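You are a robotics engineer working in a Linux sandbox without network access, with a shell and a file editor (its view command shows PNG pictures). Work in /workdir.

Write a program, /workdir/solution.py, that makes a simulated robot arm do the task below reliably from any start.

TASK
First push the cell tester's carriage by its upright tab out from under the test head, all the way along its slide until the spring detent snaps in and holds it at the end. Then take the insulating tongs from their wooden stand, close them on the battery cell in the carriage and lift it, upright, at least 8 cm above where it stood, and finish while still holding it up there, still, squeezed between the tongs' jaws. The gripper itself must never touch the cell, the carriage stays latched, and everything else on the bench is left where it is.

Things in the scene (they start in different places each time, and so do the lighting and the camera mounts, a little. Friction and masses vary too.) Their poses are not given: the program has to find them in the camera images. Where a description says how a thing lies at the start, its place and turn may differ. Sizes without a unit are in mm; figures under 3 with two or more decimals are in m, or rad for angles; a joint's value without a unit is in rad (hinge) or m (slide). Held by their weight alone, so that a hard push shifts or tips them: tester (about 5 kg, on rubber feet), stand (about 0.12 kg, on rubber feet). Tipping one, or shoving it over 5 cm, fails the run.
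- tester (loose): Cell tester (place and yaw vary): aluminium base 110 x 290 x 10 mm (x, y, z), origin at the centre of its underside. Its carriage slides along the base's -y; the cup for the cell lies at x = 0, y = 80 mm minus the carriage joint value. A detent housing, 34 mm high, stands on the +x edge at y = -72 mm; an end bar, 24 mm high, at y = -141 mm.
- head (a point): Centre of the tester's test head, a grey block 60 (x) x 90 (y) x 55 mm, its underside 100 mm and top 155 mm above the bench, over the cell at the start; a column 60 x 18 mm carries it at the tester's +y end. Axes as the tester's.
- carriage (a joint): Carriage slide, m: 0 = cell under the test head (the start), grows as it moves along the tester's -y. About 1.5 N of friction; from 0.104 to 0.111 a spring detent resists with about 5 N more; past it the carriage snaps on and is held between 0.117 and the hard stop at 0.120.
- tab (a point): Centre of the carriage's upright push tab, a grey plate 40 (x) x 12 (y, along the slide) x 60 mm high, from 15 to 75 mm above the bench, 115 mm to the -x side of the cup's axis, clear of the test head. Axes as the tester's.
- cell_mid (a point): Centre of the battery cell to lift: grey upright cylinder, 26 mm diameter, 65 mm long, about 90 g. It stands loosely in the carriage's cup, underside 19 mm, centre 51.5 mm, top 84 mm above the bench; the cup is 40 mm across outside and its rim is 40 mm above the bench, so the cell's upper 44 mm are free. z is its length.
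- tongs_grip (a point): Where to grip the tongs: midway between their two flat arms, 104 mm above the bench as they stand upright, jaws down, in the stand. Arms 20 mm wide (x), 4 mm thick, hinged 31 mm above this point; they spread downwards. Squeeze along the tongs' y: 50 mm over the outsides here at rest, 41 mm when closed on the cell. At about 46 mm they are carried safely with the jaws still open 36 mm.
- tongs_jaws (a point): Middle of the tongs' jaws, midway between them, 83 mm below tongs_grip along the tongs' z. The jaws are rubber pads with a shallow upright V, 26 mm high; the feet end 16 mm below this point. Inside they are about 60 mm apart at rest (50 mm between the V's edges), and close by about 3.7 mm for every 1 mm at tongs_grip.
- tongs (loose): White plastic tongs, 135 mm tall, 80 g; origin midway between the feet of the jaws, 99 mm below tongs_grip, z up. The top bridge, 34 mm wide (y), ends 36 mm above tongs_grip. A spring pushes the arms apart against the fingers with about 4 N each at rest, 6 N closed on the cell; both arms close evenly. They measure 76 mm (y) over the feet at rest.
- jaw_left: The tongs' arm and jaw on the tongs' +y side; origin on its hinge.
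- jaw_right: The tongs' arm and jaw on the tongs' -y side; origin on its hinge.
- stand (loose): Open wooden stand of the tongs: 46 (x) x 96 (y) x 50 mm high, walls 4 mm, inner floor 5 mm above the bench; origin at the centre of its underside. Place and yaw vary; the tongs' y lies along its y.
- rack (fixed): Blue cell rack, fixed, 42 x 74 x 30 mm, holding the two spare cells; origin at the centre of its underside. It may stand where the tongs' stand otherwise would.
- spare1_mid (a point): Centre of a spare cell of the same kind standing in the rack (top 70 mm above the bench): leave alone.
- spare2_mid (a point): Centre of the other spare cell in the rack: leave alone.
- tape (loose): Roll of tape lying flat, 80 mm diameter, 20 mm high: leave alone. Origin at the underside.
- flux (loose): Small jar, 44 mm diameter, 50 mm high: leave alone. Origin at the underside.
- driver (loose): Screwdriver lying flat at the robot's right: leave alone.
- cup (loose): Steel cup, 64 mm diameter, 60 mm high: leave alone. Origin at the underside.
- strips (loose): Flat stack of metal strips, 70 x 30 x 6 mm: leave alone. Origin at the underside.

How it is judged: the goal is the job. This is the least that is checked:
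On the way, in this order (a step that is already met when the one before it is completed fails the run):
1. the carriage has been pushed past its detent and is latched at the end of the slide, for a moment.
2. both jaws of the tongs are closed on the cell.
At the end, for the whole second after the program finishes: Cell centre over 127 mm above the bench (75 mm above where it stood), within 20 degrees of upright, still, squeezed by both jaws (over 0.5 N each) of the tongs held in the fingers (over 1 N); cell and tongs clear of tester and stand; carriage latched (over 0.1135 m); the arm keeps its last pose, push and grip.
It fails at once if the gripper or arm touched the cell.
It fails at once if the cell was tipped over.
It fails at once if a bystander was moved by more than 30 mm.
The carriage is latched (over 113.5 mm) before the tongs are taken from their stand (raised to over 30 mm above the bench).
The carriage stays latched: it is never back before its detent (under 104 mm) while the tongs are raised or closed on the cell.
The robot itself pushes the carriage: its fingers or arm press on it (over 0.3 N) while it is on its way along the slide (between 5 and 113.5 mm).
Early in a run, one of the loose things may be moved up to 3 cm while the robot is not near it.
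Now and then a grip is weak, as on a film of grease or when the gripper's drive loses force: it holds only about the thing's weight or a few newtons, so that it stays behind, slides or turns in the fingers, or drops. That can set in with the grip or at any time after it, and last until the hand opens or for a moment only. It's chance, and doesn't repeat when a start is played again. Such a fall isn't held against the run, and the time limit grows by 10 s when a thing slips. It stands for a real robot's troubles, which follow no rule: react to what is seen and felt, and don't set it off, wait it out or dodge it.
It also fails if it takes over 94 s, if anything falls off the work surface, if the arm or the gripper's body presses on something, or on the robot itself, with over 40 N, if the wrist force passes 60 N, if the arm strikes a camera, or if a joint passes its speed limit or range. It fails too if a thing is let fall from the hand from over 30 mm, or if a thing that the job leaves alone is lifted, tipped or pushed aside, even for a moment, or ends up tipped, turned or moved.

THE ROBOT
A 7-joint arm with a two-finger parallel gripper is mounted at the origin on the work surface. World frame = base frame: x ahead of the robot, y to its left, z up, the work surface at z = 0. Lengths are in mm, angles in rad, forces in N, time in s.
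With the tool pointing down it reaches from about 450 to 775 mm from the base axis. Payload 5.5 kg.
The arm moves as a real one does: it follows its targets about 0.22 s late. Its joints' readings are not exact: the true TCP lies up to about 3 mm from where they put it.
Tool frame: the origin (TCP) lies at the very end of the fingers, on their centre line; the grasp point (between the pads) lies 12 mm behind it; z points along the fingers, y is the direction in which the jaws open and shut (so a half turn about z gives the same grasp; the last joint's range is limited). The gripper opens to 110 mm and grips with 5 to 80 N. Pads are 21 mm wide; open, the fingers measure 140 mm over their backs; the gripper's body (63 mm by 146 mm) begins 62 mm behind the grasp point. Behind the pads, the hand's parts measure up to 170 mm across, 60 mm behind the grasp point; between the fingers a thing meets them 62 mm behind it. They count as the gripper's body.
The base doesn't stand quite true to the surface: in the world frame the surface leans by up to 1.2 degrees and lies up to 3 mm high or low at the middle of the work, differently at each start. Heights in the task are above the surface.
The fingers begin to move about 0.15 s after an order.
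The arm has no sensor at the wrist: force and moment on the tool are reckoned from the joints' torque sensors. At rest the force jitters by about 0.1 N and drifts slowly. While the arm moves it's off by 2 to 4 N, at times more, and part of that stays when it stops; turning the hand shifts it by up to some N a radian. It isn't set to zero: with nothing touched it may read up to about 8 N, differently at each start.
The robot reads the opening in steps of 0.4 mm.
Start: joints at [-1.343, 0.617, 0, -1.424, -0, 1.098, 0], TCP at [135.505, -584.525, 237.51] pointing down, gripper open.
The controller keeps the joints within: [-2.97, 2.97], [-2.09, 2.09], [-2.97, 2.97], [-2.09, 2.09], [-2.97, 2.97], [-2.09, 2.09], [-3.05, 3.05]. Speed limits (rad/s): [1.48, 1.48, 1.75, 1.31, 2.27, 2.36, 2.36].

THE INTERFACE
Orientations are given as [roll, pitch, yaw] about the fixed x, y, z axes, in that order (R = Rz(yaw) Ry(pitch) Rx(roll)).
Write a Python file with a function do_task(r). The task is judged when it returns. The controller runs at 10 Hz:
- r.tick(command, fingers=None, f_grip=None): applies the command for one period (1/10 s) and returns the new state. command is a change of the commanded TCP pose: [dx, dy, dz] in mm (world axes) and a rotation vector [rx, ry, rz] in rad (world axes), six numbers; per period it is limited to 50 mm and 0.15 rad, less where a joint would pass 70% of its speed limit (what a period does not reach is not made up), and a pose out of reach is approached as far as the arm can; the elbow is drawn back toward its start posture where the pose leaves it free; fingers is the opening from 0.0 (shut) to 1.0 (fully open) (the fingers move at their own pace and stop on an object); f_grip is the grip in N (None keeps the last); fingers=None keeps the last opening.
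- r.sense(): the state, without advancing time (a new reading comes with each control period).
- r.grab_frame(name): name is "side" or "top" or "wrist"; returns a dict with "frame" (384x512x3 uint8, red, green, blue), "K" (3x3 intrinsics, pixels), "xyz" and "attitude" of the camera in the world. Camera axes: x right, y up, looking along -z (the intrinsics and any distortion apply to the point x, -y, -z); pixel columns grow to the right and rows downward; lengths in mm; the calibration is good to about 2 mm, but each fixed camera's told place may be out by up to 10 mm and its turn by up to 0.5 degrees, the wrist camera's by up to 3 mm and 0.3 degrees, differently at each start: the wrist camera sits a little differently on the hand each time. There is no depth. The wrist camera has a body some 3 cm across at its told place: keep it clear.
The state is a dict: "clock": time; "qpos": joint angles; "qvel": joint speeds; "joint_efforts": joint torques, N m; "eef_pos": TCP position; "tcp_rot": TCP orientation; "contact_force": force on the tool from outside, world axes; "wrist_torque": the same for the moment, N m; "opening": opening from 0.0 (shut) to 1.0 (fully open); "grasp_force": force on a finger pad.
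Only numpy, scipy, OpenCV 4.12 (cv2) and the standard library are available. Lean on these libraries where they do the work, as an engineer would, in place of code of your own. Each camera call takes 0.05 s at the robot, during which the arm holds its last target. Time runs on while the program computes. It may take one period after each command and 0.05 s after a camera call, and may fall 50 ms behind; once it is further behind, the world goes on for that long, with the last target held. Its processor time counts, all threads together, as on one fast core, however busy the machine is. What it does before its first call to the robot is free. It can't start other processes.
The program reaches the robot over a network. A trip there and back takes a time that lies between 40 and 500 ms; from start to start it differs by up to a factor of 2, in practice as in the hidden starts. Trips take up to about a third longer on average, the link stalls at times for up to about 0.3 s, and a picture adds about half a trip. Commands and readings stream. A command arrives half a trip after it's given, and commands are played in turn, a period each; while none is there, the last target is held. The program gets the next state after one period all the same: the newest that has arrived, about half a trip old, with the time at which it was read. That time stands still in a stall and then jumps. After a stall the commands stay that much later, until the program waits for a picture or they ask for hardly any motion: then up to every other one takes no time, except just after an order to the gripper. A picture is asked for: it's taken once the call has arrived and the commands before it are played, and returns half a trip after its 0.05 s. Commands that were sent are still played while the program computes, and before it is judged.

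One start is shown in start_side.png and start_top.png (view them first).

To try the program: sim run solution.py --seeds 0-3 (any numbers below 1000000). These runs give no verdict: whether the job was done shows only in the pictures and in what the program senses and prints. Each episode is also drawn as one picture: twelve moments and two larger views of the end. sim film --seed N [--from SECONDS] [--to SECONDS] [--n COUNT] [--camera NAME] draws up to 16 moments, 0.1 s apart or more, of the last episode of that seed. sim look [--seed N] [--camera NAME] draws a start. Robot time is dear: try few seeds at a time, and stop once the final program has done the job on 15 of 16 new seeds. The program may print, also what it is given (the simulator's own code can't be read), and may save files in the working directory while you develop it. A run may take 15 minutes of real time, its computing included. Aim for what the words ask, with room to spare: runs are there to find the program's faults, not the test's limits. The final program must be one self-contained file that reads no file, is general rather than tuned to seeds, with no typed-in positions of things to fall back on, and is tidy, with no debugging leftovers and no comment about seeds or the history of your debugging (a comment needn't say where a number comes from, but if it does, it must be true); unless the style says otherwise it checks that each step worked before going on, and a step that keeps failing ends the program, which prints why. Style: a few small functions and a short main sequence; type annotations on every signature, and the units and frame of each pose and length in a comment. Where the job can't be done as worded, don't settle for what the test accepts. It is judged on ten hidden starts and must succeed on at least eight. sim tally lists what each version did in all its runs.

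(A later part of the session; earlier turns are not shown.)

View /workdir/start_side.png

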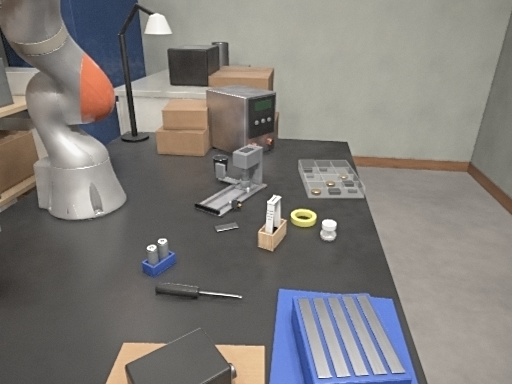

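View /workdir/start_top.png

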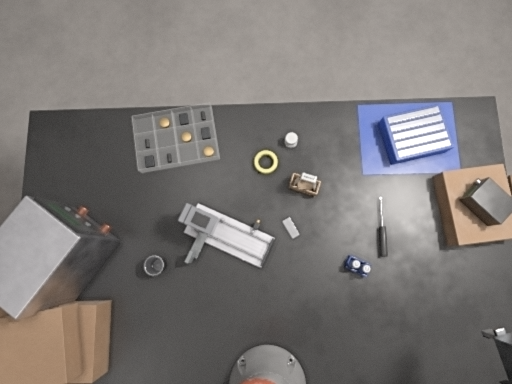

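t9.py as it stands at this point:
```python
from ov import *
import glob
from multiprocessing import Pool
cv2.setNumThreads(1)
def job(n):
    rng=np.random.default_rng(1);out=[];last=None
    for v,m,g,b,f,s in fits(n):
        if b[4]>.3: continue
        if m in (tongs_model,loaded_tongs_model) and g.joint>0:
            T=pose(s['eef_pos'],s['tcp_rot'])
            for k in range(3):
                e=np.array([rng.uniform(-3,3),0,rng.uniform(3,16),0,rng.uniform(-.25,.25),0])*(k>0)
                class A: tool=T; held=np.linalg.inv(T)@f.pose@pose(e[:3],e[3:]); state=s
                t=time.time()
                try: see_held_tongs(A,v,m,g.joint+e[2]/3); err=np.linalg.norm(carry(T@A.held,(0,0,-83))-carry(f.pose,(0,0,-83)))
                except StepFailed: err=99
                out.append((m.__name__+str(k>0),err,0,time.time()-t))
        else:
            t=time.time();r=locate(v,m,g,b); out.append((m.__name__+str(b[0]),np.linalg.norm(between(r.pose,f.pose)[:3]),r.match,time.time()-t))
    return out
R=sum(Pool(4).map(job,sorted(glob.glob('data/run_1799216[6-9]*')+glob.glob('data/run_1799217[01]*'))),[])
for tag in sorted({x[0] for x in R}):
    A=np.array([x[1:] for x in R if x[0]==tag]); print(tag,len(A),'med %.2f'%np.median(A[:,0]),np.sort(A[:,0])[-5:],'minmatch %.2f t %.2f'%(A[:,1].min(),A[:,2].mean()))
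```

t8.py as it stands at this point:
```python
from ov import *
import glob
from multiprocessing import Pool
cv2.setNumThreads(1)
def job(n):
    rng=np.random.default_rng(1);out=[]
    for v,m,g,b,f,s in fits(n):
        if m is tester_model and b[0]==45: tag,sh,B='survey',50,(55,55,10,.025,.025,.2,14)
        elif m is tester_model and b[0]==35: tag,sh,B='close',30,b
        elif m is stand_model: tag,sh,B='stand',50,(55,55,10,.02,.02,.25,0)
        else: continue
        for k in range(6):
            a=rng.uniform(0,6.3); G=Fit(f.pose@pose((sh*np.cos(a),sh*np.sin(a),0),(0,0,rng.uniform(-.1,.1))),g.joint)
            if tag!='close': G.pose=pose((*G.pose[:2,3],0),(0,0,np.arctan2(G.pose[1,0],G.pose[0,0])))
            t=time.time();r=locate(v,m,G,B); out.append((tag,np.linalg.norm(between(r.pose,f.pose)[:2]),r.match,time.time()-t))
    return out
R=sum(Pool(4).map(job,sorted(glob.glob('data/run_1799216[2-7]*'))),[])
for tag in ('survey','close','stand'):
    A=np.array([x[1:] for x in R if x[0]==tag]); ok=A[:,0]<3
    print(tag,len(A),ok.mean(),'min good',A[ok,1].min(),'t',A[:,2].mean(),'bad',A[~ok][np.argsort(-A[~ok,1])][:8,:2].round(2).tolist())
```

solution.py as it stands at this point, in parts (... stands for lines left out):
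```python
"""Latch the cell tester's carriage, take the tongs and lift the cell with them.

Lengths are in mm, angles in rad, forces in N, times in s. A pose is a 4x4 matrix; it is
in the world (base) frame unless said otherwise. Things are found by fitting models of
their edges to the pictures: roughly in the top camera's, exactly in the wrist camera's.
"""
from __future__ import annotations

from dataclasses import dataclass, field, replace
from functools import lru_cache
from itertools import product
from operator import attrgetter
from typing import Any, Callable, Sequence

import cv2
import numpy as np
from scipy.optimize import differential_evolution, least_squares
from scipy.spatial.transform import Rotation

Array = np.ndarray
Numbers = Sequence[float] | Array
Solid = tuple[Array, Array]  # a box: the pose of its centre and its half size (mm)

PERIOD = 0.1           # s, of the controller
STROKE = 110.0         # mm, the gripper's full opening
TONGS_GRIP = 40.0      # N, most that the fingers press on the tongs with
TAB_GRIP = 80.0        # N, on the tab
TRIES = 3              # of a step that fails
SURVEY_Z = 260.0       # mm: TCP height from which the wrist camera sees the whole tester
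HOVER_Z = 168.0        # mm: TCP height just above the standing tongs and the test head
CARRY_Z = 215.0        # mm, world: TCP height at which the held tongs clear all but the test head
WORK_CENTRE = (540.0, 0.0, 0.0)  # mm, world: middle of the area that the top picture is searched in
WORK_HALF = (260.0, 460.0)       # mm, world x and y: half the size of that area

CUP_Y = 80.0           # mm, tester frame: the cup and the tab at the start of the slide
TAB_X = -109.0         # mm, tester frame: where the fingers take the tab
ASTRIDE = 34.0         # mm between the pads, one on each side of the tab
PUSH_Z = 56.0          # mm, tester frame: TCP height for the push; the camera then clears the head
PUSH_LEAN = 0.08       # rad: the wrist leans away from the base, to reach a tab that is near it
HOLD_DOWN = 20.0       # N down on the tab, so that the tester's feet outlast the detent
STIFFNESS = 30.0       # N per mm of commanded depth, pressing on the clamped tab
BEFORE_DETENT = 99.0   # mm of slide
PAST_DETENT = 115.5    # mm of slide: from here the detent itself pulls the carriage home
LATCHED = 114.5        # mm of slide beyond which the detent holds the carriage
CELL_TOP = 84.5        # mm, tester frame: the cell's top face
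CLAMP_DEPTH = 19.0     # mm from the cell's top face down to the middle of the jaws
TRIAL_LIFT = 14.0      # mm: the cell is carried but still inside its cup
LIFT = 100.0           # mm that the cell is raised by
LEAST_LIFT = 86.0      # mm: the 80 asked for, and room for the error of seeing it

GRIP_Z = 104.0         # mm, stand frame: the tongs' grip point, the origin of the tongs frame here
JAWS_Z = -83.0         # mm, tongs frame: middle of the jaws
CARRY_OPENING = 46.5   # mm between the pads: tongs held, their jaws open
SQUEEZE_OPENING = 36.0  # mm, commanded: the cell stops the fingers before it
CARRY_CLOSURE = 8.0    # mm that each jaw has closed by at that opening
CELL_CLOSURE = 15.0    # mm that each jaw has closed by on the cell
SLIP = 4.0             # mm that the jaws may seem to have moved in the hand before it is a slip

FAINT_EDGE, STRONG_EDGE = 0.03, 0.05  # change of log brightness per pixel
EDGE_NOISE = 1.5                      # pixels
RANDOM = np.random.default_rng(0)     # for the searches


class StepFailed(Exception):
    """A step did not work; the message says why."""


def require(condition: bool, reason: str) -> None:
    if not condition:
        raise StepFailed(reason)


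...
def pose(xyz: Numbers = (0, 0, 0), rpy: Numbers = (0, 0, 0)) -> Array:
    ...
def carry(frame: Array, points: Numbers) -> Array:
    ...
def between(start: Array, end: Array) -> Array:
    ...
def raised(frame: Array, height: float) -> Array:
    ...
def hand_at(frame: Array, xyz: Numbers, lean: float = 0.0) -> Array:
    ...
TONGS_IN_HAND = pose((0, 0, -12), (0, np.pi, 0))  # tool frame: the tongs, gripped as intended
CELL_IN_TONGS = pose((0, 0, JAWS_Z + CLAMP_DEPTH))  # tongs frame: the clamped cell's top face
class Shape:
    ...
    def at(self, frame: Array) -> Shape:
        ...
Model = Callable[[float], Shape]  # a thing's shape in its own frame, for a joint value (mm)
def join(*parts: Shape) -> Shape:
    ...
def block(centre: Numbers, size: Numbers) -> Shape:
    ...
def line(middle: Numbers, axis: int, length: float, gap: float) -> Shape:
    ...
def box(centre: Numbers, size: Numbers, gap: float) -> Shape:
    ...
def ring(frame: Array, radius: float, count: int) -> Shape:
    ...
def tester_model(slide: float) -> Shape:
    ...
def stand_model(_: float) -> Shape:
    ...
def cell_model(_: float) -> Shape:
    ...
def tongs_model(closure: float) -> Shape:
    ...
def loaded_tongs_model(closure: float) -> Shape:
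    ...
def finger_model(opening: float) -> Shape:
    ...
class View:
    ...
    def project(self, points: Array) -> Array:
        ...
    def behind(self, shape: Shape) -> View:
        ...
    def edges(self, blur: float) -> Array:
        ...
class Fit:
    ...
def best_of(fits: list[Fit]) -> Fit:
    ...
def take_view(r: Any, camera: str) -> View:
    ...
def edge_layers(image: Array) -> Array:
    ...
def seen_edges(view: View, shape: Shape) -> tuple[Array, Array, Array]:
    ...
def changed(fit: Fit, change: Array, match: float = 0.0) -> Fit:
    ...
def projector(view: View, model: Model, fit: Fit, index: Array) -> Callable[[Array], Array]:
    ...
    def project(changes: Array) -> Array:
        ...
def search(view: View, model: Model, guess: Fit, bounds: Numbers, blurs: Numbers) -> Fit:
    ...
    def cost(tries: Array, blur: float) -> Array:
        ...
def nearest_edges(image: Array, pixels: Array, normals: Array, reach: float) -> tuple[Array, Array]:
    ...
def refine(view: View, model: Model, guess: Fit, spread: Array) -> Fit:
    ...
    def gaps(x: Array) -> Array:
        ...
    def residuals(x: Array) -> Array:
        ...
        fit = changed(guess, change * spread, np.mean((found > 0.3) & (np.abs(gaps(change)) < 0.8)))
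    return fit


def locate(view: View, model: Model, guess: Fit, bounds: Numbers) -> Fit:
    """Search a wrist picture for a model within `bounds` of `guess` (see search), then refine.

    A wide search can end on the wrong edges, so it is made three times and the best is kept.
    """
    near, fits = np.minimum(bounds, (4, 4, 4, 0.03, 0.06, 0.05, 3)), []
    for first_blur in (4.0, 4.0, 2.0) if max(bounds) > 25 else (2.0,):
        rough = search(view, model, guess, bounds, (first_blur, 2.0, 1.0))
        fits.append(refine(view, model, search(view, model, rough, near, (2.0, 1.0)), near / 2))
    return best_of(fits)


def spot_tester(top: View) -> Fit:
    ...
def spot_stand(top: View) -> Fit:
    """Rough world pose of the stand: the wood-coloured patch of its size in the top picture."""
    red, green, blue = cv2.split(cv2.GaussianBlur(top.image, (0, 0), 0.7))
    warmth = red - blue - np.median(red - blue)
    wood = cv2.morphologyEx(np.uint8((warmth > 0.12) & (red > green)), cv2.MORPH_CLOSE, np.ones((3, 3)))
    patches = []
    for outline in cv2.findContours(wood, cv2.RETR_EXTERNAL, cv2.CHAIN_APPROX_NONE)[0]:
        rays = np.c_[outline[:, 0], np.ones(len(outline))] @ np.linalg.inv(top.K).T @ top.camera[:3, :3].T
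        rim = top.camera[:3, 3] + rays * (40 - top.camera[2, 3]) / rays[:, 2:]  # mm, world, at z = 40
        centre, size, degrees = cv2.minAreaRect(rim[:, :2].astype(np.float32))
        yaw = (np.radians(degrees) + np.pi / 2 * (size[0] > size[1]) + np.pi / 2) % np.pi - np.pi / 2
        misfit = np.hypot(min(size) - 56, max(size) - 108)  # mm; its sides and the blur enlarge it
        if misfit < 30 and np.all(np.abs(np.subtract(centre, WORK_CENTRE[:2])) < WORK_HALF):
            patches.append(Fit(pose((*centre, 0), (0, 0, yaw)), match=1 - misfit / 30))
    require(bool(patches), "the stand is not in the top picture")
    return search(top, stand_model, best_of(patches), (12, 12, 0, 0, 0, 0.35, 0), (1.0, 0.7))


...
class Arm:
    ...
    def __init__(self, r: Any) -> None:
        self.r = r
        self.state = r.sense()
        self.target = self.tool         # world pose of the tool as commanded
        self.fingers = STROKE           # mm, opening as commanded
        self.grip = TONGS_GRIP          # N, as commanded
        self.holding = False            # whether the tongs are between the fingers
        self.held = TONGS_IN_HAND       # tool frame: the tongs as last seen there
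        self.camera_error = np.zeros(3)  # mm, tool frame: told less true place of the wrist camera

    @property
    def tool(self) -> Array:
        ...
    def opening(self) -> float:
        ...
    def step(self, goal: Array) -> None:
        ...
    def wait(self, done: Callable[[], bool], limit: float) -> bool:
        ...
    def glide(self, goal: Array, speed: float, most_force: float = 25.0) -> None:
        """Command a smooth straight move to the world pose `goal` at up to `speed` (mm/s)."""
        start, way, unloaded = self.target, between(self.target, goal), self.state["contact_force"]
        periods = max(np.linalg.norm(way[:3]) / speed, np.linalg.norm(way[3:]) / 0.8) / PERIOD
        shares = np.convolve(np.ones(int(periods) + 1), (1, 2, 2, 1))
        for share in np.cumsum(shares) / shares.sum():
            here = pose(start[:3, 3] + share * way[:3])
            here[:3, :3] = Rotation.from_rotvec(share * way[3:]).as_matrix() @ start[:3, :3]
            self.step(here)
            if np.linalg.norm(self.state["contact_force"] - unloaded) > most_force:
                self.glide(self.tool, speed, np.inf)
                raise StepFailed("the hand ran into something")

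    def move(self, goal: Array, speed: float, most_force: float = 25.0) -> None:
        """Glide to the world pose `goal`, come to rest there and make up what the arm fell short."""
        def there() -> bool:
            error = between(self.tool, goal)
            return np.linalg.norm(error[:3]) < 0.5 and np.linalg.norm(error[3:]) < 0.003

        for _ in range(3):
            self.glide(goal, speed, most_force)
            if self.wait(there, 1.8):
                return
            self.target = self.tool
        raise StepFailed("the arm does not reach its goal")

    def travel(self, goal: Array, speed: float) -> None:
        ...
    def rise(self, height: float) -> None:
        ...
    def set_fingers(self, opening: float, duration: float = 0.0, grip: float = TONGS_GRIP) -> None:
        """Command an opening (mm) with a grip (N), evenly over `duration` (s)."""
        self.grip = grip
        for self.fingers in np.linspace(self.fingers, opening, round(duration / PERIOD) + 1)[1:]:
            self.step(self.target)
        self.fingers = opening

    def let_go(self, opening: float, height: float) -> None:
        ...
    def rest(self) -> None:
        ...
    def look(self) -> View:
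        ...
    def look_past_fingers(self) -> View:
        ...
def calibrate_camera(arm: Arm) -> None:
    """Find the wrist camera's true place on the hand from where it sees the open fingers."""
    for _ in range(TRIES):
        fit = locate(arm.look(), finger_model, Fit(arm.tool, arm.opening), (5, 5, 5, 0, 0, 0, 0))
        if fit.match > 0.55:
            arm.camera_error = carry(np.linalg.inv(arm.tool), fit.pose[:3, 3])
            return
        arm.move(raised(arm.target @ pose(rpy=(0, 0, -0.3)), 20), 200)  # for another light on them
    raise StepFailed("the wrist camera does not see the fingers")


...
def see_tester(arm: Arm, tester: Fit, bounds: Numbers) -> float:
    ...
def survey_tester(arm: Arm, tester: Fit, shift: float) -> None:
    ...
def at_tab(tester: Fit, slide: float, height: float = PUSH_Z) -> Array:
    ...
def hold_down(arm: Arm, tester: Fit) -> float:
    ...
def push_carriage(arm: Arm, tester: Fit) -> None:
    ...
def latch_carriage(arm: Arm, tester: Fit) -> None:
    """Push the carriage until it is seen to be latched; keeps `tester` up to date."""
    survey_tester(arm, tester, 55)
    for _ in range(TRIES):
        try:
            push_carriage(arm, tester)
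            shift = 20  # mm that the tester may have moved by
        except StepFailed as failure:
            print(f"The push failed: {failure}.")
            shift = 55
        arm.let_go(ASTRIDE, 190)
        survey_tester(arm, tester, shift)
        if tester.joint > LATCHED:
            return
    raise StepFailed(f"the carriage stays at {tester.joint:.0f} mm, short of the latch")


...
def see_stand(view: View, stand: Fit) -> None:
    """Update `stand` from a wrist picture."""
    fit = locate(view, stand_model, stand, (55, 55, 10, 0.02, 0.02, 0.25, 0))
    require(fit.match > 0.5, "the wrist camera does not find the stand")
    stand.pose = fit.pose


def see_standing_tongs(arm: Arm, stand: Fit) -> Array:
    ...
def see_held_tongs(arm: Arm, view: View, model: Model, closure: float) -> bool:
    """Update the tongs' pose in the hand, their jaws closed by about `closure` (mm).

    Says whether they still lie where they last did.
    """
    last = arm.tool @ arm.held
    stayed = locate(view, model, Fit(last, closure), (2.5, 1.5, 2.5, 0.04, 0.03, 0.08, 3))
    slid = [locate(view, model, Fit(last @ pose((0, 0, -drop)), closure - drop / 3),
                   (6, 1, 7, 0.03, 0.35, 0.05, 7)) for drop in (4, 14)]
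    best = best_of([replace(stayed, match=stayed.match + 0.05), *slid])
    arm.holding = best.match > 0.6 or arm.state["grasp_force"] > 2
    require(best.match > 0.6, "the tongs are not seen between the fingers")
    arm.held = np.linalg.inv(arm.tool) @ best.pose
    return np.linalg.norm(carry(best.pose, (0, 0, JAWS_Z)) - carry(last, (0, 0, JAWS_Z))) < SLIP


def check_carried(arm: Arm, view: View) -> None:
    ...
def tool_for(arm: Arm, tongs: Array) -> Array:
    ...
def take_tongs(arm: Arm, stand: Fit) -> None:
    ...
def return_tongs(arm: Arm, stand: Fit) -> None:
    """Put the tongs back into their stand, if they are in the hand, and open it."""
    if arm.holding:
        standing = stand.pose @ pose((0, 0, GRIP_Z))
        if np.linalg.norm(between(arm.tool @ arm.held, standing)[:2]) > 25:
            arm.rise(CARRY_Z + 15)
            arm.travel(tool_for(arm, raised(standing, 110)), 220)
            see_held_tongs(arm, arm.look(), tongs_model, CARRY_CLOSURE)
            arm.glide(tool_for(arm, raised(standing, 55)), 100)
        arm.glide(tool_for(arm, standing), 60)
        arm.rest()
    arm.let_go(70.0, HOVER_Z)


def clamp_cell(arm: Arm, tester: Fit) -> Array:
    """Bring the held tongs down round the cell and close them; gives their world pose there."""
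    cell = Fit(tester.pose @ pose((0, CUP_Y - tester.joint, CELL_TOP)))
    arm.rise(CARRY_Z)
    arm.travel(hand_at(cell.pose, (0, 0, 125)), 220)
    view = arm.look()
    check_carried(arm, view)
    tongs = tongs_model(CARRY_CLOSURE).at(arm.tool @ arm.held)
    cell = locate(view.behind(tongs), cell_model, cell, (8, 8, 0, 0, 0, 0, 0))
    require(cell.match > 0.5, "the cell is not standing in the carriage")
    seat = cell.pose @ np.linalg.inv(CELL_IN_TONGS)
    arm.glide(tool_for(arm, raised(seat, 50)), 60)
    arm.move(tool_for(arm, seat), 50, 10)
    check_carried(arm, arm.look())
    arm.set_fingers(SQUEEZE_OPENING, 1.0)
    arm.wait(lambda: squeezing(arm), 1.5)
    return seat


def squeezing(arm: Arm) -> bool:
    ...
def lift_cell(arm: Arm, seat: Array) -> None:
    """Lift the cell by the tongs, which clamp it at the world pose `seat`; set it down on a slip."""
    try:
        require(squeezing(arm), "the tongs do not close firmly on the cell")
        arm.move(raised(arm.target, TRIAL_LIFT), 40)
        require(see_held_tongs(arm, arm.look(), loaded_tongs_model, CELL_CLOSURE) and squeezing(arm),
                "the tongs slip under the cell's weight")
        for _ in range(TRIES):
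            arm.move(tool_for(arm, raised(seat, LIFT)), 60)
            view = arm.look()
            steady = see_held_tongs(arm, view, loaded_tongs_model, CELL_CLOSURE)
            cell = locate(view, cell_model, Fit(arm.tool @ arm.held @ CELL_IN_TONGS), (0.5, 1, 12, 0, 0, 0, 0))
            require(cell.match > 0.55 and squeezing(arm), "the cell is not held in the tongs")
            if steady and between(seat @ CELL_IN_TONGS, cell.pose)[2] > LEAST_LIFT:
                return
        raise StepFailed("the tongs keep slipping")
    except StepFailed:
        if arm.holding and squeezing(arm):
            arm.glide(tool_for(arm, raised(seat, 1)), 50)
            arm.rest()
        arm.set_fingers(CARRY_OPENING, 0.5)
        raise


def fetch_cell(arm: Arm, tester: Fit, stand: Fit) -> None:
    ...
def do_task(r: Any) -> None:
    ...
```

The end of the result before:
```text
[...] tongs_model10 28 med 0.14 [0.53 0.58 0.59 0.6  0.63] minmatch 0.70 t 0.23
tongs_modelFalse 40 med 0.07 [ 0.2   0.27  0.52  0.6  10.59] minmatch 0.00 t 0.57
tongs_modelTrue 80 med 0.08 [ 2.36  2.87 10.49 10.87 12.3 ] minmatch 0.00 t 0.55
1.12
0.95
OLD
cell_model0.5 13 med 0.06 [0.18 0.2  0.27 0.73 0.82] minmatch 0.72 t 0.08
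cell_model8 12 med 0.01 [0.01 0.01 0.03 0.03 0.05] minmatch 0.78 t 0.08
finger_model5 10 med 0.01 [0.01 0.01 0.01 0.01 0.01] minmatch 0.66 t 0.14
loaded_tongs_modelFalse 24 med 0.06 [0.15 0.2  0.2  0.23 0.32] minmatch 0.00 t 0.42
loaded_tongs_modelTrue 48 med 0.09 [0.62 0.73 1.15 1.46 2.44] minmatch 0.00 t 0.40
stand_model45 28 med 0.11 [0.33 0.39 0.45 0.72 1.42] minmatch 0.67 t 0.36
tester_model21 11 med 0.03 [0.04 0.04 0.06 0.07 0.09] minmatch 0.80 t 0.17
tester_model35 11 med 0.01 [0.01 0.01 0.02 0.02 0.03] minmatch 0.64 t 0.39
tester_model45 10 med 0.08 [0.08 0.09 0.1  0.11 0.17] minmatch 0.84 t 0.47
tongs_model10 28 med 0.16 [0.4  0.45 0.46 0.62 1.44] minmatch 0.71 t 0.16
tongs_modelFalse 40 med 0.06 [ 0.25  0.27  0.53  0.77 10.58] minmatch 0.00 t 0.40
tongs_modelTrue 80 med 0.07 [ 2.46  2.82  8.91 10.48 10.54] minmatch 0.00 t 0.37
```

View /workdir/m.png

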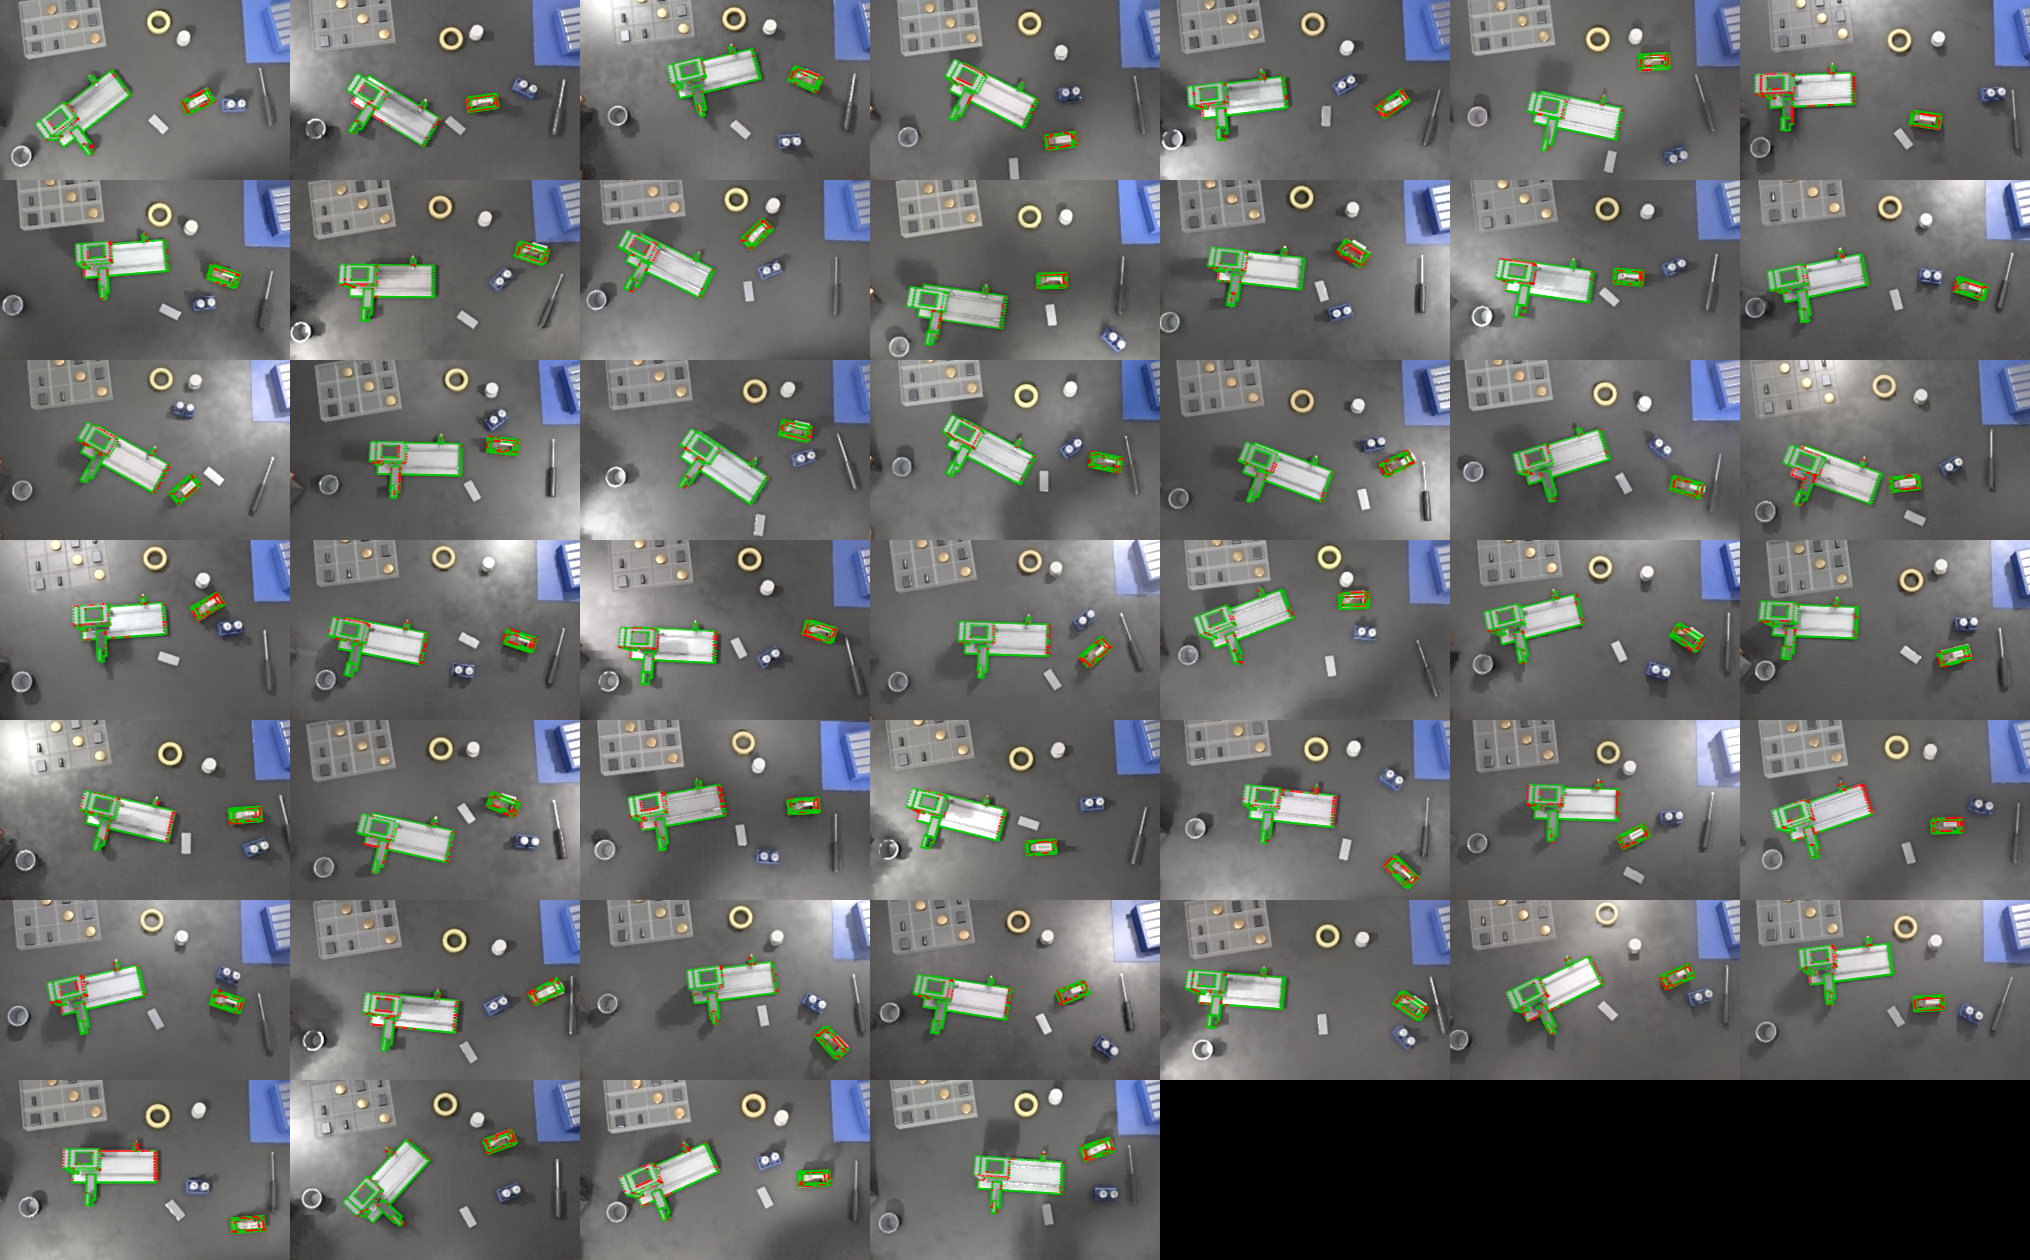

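```bash
cd /workdir; python3 - <<'E'
s=open('solution.py').read()
def rep(a,b):
    global s
    assert s.count(a)==1,(a,s.count(a)); s=s.replace(a,b)
a=s.index("PERIOD = "); b=s.index("class StepFailed")
s=s[:a]+'''PERIOD = 0.1            # s, of the controller
STROKE = 110.0          # mm, the gripper's full opening
TRIES = 3               # of a step that fails
SURVEY_Z = 260.0        # mm above the bench: from this TCP height the whole tester is in sight
CARRY_Z = 215.0         # mm above the bench: TCP height at which held tongs clear all but the head
HOVER_Z = 168.0         # mm above the bench: TCP height just clear of the standing tongs
WORK_CENTRE = (540.0, 0.0, 0.0)  # mm, world: middle of the area searched in the top picture
WORK_HALF = (260.0, 460.0)       # mm, world x and y: half the size of that area

CUP_Y = 80.0            # mm, tester frame: the cup and the tab at the start of the slide
TAB_X = -109.0          # mm, tester frame: where the fingers take the tab
PUSH_Z = 56.0           # mm, tester frame: TCP height for the push; the camera clears the head
PUSH_LEAN = 0.08        # rad: the wrist leans away from the base, to reach a tab that is near it
ASTRIDE = 34.0          # mm between the pads, one on each side of the tab
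TAB_GRIP = 80.0         # N
HOLD_DOWN = 20.0        # N down on the tab, so that the tester stays put against the detent
STIFFNESS = 30.0        # N per mm of commanded depth, pressing down on the clamped tab
BEFORE_DETENT = 99.0    # mm of slide
PAST_DETENT = 115.5     # mm of slide: from here the detent itself pulls the carriage home
LATCHED = 114.5         # mm of slide beyond which the carriage counts as latched

GRIP_Z = 104.0          # mm, stand frame: the grip point, here the origin of the tongs frame
JAWS_Z = -83.0          # mm, tongs frame: middle of the jaws
TONGS_GRIP = 40.0       # N
CARRY_OPENING = 46.5    # mm between the pads: tongs held, their jaws open
CARRY_CLOSURE = 8.0     # mm that each jaw has closed by at that opening
SQUEEZE_OPENING = 36.0  # mm between the pads as commanded: the cell stops them before it
CELL_CLOSURE = 15.0     # mm that each jaw has closed by on the cell
SLIP = 4.0              # mm that the jaws may seem to have moved in the hand before it is a slip

CELL_TOP = 84.5         # mm, tester frame: the cell's top face
CLAMP_DEPTH = 19.0      # mm from the cell's top face down to the middle of the jaws
TRIAL_LIFT = 14.0       # mm up: the cell is carried but still inside its cup
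LIFT = 100.0            # mm up from where the cell stood
LEAST_LIFT = 86.0       # mm up as seen: the 80 asked for, and room for the error of seeing it

FAINT_EDGE, STRONG_EDGE = 0.03, 0.05  # change of log brightness per pixel
EDGE_NOISE = 1.5                      # pixels
RANDOM = np.random.default_rng(0)     # for the searches


'''+s[b:]
rep('''-> None:
    if not condition:''','''-> None:
    """Fail the current step with `reason` unless `condition` holds."""
    if not condition:''')
rep("so it is made three times and the best is kept","so it is made twice and the better is kept")
rep("in (4.0, 4.0, 2.0) if","in (4.0, 2.0) if")
rep('''    stayed = locate(view, model, Fit(last, closure), (2.5, 1.5, 2.5, 0.04, 0.03, 0.08, 3))
    slid = [locate(view, model, Fit(last @ pose((0, 0, -drop)), closure - drop / 3),
                   (6, 1, 7, 0.03, 0.35, 0.05, 7)) for drop in (4, 14)]
    best = best_of([replace(stayed, match=stayed.match + 0.05), *slid])
''','''    best = locate(view, model, Fit(last, closure), (2.5, 1.5, 2.5, 0.04, 0.03, 0.08, 3))
    if best.match < 0.78:  # they may have slid down by `drop` (mm), or swung
        slid = [locate(view, model, Fit(last @ pose((0, 0, -drop)), closure - drop / 3),
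                       (6, 1, 7, 0.03, 0.35, 0.05, 7)) for drop in (4, 14)]
        best = best_of([replace(best, match=best.match + 0.05), *slid])
''')
rep('''        self.grip = grip
        for self.fingers in np.linspace(self.fingers, opening, round(duration / PERIOD) + 1)[1:]:
            self.step(self.target)
''','''        self.grip = grip
        for on_the_way in np.linspace(self.fingers, opening, round(duration / PERIOD) + 1)[1:]:
            self.fingers = on_the_way
            self.step(self.target)
''')
rep('''at up to `speed` (mm/s)."""
        start, way''','''at up to `speed` (mm/s).

        Backs off and fails if the force on the tool changes by more than `most_force` (N).
        """
        start, way''')
rep('''        def there() -> bool:
''','''        def there() -> bool:
            """Whether the tool is within 0.5 mm and 0.003 rad of the goal."""
''')
rep("        for _ in range(3):\n            self.glide","        for _ in range(TRIES):\n            self.glide")
a=s.index("        self.target = self.tool         #"); b=s.index("    @property\n    def tool")
s=s[:a]+'''        self.target = self.tool          # world pose of the tool as commanded
        self.fingers = STROKE            # mm, opening as commanded
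        self.grip = TONGS_GRIP           # N, as commanded
        self.holding = False             # whether the tongs are between the fingers
        self.held = TONGS_IN_HAND        # tool frame: the tongs as last seen there
        self.camera_error = np.zeros(3)  # mm, tool frame: told less true place of the wrist camera

'''+s[b:]
rep('''            cell = locate(view, cell_model, Fit(arm.tool @ arm.held @ CELL_IN_TONGS), (0.5, 1, 12, 0, 0, 0, 0))
''','''            expected = Fit(arm.tool @ arm.held @ CELL_IN_TONGS)
            cell = locate(view, cell_model, expected, (0.5, 1, 12, 0, 0, 0, 0))
''')
rep('''from a wrist picture."""
    fit = locate(view, stand''','''from the wrist picture `view`."""
    fit = locate(view, stand''')
rep("standing = stand.pose @ pose((0, 0, GRIP_Z))\n","standing = stand.pose @ pose((0, 0, GRIP_Z))  # world pose of the tongs in the stand\n")
rep("    last = arm.tool @ arm.held\n","    last = arm.tool @ arm.held  # world pose\n")
rep("CELL_TOP)))\n","CELL_TOP)))  # its top face, world\n")
rep("np.linalg.inv(CELL_IN_TONGS)\n","np.linalg.inv(CELL_IN_TONGS)  # world pose of the tongs round the cell\n")
rep('''in the top camera's, exactly in the wrist camera's.
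''','''in the top camera's, exactly in the wrist camera's.
In the steps, a hand position is given in the frame of the thing it is aimed at, and the
number after a goal is the speed (mm/s).
''')
rep("    return search(top, stand_model","    return search(top, stand_model")
open('solution.py','w').write(s)
E
awk 'length>106{print FILENAME": "FNR}' solution.py; wc -l solution.py; sed -n '/^def spot_tester/,/^class Arm/p' solution.py; OMP_NUM_THREADS=1 python3 t9.py | grep tongs; OMP_NUM_THREADS=1 python3 t8.py
f=B; (cat solution.py hook.txt; echo "FAULT='$f'"; cat fault.txt) > f$f.py; sim run f$f.py --seeds 6 | cut -c1-150
```

```text
solution.py: 336
784 solution.py
def spot_tester(top: View) -> Fit:
    """Rough world pose of the tester, from the top picture."""
    guesses = []
    for y, yaw in product((-0.5, 0.5), np.arange(-1.2, 1.3, 0.4)):
        middle = Fit(pose(np.add(WORK_CENTRE, (0, y * WORK_HALF[1], 0)), (0, 0, yaw)))
        guesses.append(search(top, tester_model, middle, (250, 250, 0, 0, 0, 0.25, 0), (2.0,)))
    return best_of([search(top, tester_model, guess, (25, 25, 0, 0, 0, 0.15, 0), (1.0,))
                    for guess in sorted(guesses, key=attrgetter("match"))[-4:]])


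def spot_stand(top: View) -> Fit:
    """Rough world pose of the stand: the wood-coloured patch of its size in the top picture."""
    red, green, blue = cv2.split(cv2.GaussianBlur(top.image, (0, 0), 0.7))
    warmth = red - blue - np.median(red - blue)
    wood = cv2.morphologyEx(np.uint8((warmth > 0.12) & (red > green)), cv2.MORPH_CLOSE, np.ones((3, 3)))
    patches = []
    for outline in cv2.findContours(wood, cv2.RETR_EXTERNAL, cv2.CHAIN_APPROX_NONE)[0]:
        rays = np.c_[outline[:, 0], np.ones(len(outline))] @ np.linalg.inv(top.K).T @ top.camera[:3, :3].T
        rim = top.camera[:3, 3] + rays * (40 - top.camera[2, 3]) / rays[:, 2:]  # mm, world, at z = 40
        centre, size, degrees = cv2.minAreaRect(rim[:, :2].astype(np.float32))
        yaw = (np.radians(degrees) + np.pi / 2 * (size[0] > size[1]) + np.pi / 2) % np.pi - np.pi / 2
        misfit = np.hypot(min(size) - 56, max(size) - 108)  # mm; its sides and the blur enlarge it
        if misfit < 30 and np.all(np.abs(np.subtract(centre, WORK_CENTRE[:2])) < WORK_HALF):
            patches.append(Fit(pose((*centre, 0), (0, 0, yaw)), match=1 - misfit / 30))
    require(bool(patches), "the stand is not in the top picture")
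    return search(top, stand_model, best_of(patches), (12, 12, 0, 0, 0, 0.35, 0), (1.0, 0.7))


# ------------------------------------------------------------------ the arm

class Arm:
loaded_tongs_modelFalse 24 med 0.08 [0.15 0.16 0.19 0.2  1.34] minmatch 0.00 t 0.33
loaded_tongs_modelTrue 48 med 0.09 [0.8  1.05 1.11 1.12 1.45] minmatch 0.00 t 0.58
tongs_model10 28 med 0.16 [0.36 0.4  0.46 0.71 1.42] minmatch 0.71 t 0.25
tongs_modelFalse 40 med 0.06 [ 0.32  0.39  0.51  0.53 10.55] minmatch 0.00 t 0.36
tongs_modelTrue 80 med 0.09 [ 2.5   5.4  10.51 10.54 11.02] minmatch 0.00 t 0.57
survey 60 1.0 min good 0.8258258258258259 t 0.4349528908729553 bad []
close 60 0.9666666666666667 min good 0.6378378378378379 t 0.32392873366673786 bad [[11.76, 0.61], [11.2, 0.55]]
stand 120 0.9916666666666667 min good 0.6708860759493671 t 0.3501603523890177 bad [[3.72, 0.72]]
seed 6: ran (73.04 s, 4.93 s of it while the program computed)
  peaks (forces smoothed over 0.04 s; joint_speed as a share of its limit): {'wrist_N': 28.3, 'joint_speed': 0.69}
  printed:
    data/run_17992178741_32263.pkl
      1.6 finger  d [-0.1 -0.4 -3.1] [ 0.  0. -0.] j 109.8 m 0.87 @ [ 135.2 -584.7  240.6] o 109.8 F 0.0 cpu 0.20
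      5.9 tester  d [-0.5  4.6  2.4] [ 0.2  1.3 -0.1] j 0.1 m 0.95 @ [492.1  62.1   2.4] o 80.0 F 0.0 cpu 0.38
      9.1 tester  d [ 0.9 -1.4  0. ] [-0.   0.  -0.1] j 0.1 m 0.82 @ [492.7  60.6   2.4] o 33.9 F 0.0 cpu 0.53
     22.5 tester  d [-0.8  1.7 -0.7] [-0.  -0.1  0.1] j 116.4 m 0.85 @ [492.2  62.4   1.7] o 80.0 F 0.0 cpu 0.35
     25.3 stand   d [-2.1  5.3  2.8] [0.7 0.5 0.4] j 0.0 m 0.77 @ [ 675.5 -195.2    2.8] o 80.0 F 0.0 cpu 0.36
     27.1 stand   d [-0.1 -0.3 -0. ] [ 0.2  0.2 -0. ] j 0.0 m 0.76 @ [ 675.5 -195.5    2.8] o 80.0 F 0.0 cpu 0.34
     27.1 tongs   d [-2.2 -1.6 -2.5] [-0.1  0.2 -0.3] j -0.8 m 0.76 @ [ 674.7 -198.7  104.2] o 80.0 F 0.0 cpu 0.16
     38.1 HELD [ -0.9  -0.1 -10.3] [-0.3 -8.9 -0.2] [0.63 0.78 0.78] o 46.5 F 4.7
    Lifting the cell failed: the tongs slipped in the fingers.
     43.9 HELD [-0.3  0.1 -9.8] [-0.4 -8.6  0.1] [0.82] o 46.5 F 4.7
     52.0 stand   d [-0.1 -0.2  0.3] [-0.1  0.1  0. ] j 0.0 m 0.79 @ [ 675.4 -195.8    3.1] o 80.0 F 0.0 cpu 0.57
     52.0 tongs   d [ 1.  1. -3.] [-0.1 -0.2  0. ] j -0.7 m 0.77 @ [ 678.  -196.   104.1] o 80.0 F 0.0 cpu 0.24
     57.6 HELD [-0.2  0.  -0.4] [-0.2  0.  -0.1] [0.79] o 46.5 F 3.8
     61.7 HELD [-0.2  0.  -0.2] [-0.2  0.   0.1] [0.76 0.73 0.79] o 46.5 F 3.8
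     61.7 cell    d [0.3 0.9 0. ] [-0.  0.  0.] j 0.0 m 0.82 @ [487.3  27.1  86.2] o 46.5 F 3.8 cpu 0.12
     65.1 HELD [-0.3  0.  -0.4] [-0.2  0.1 -0. ] [0.79] o 46.5 F 3.8
     67.9 HELD [-0.7  0.  -1. ] [-0.1 -0.1  0.1] [0.79] o 41.0 F 40.0
     70.9 HELD [-0.4 -0.1 -0.4] [-0.  -0.1  0. ] [0.78 0.69 0.75] o 41.0 F 40.0
     70.9 cell    d [-1.  -0.2 -2.8] [-0.  0.  0.] j 0.0 m 0.72 @ [486.3  27.2 183.9] o 41.0 F 40.0 cpu 0.14
    Done: the carriage is latched and the cell is held up in the tongs.
    end 70.9 o 41.0 F 40.0
seed 6 drawn, picture: /workdir/pics/film_28_6.png
1 run
```

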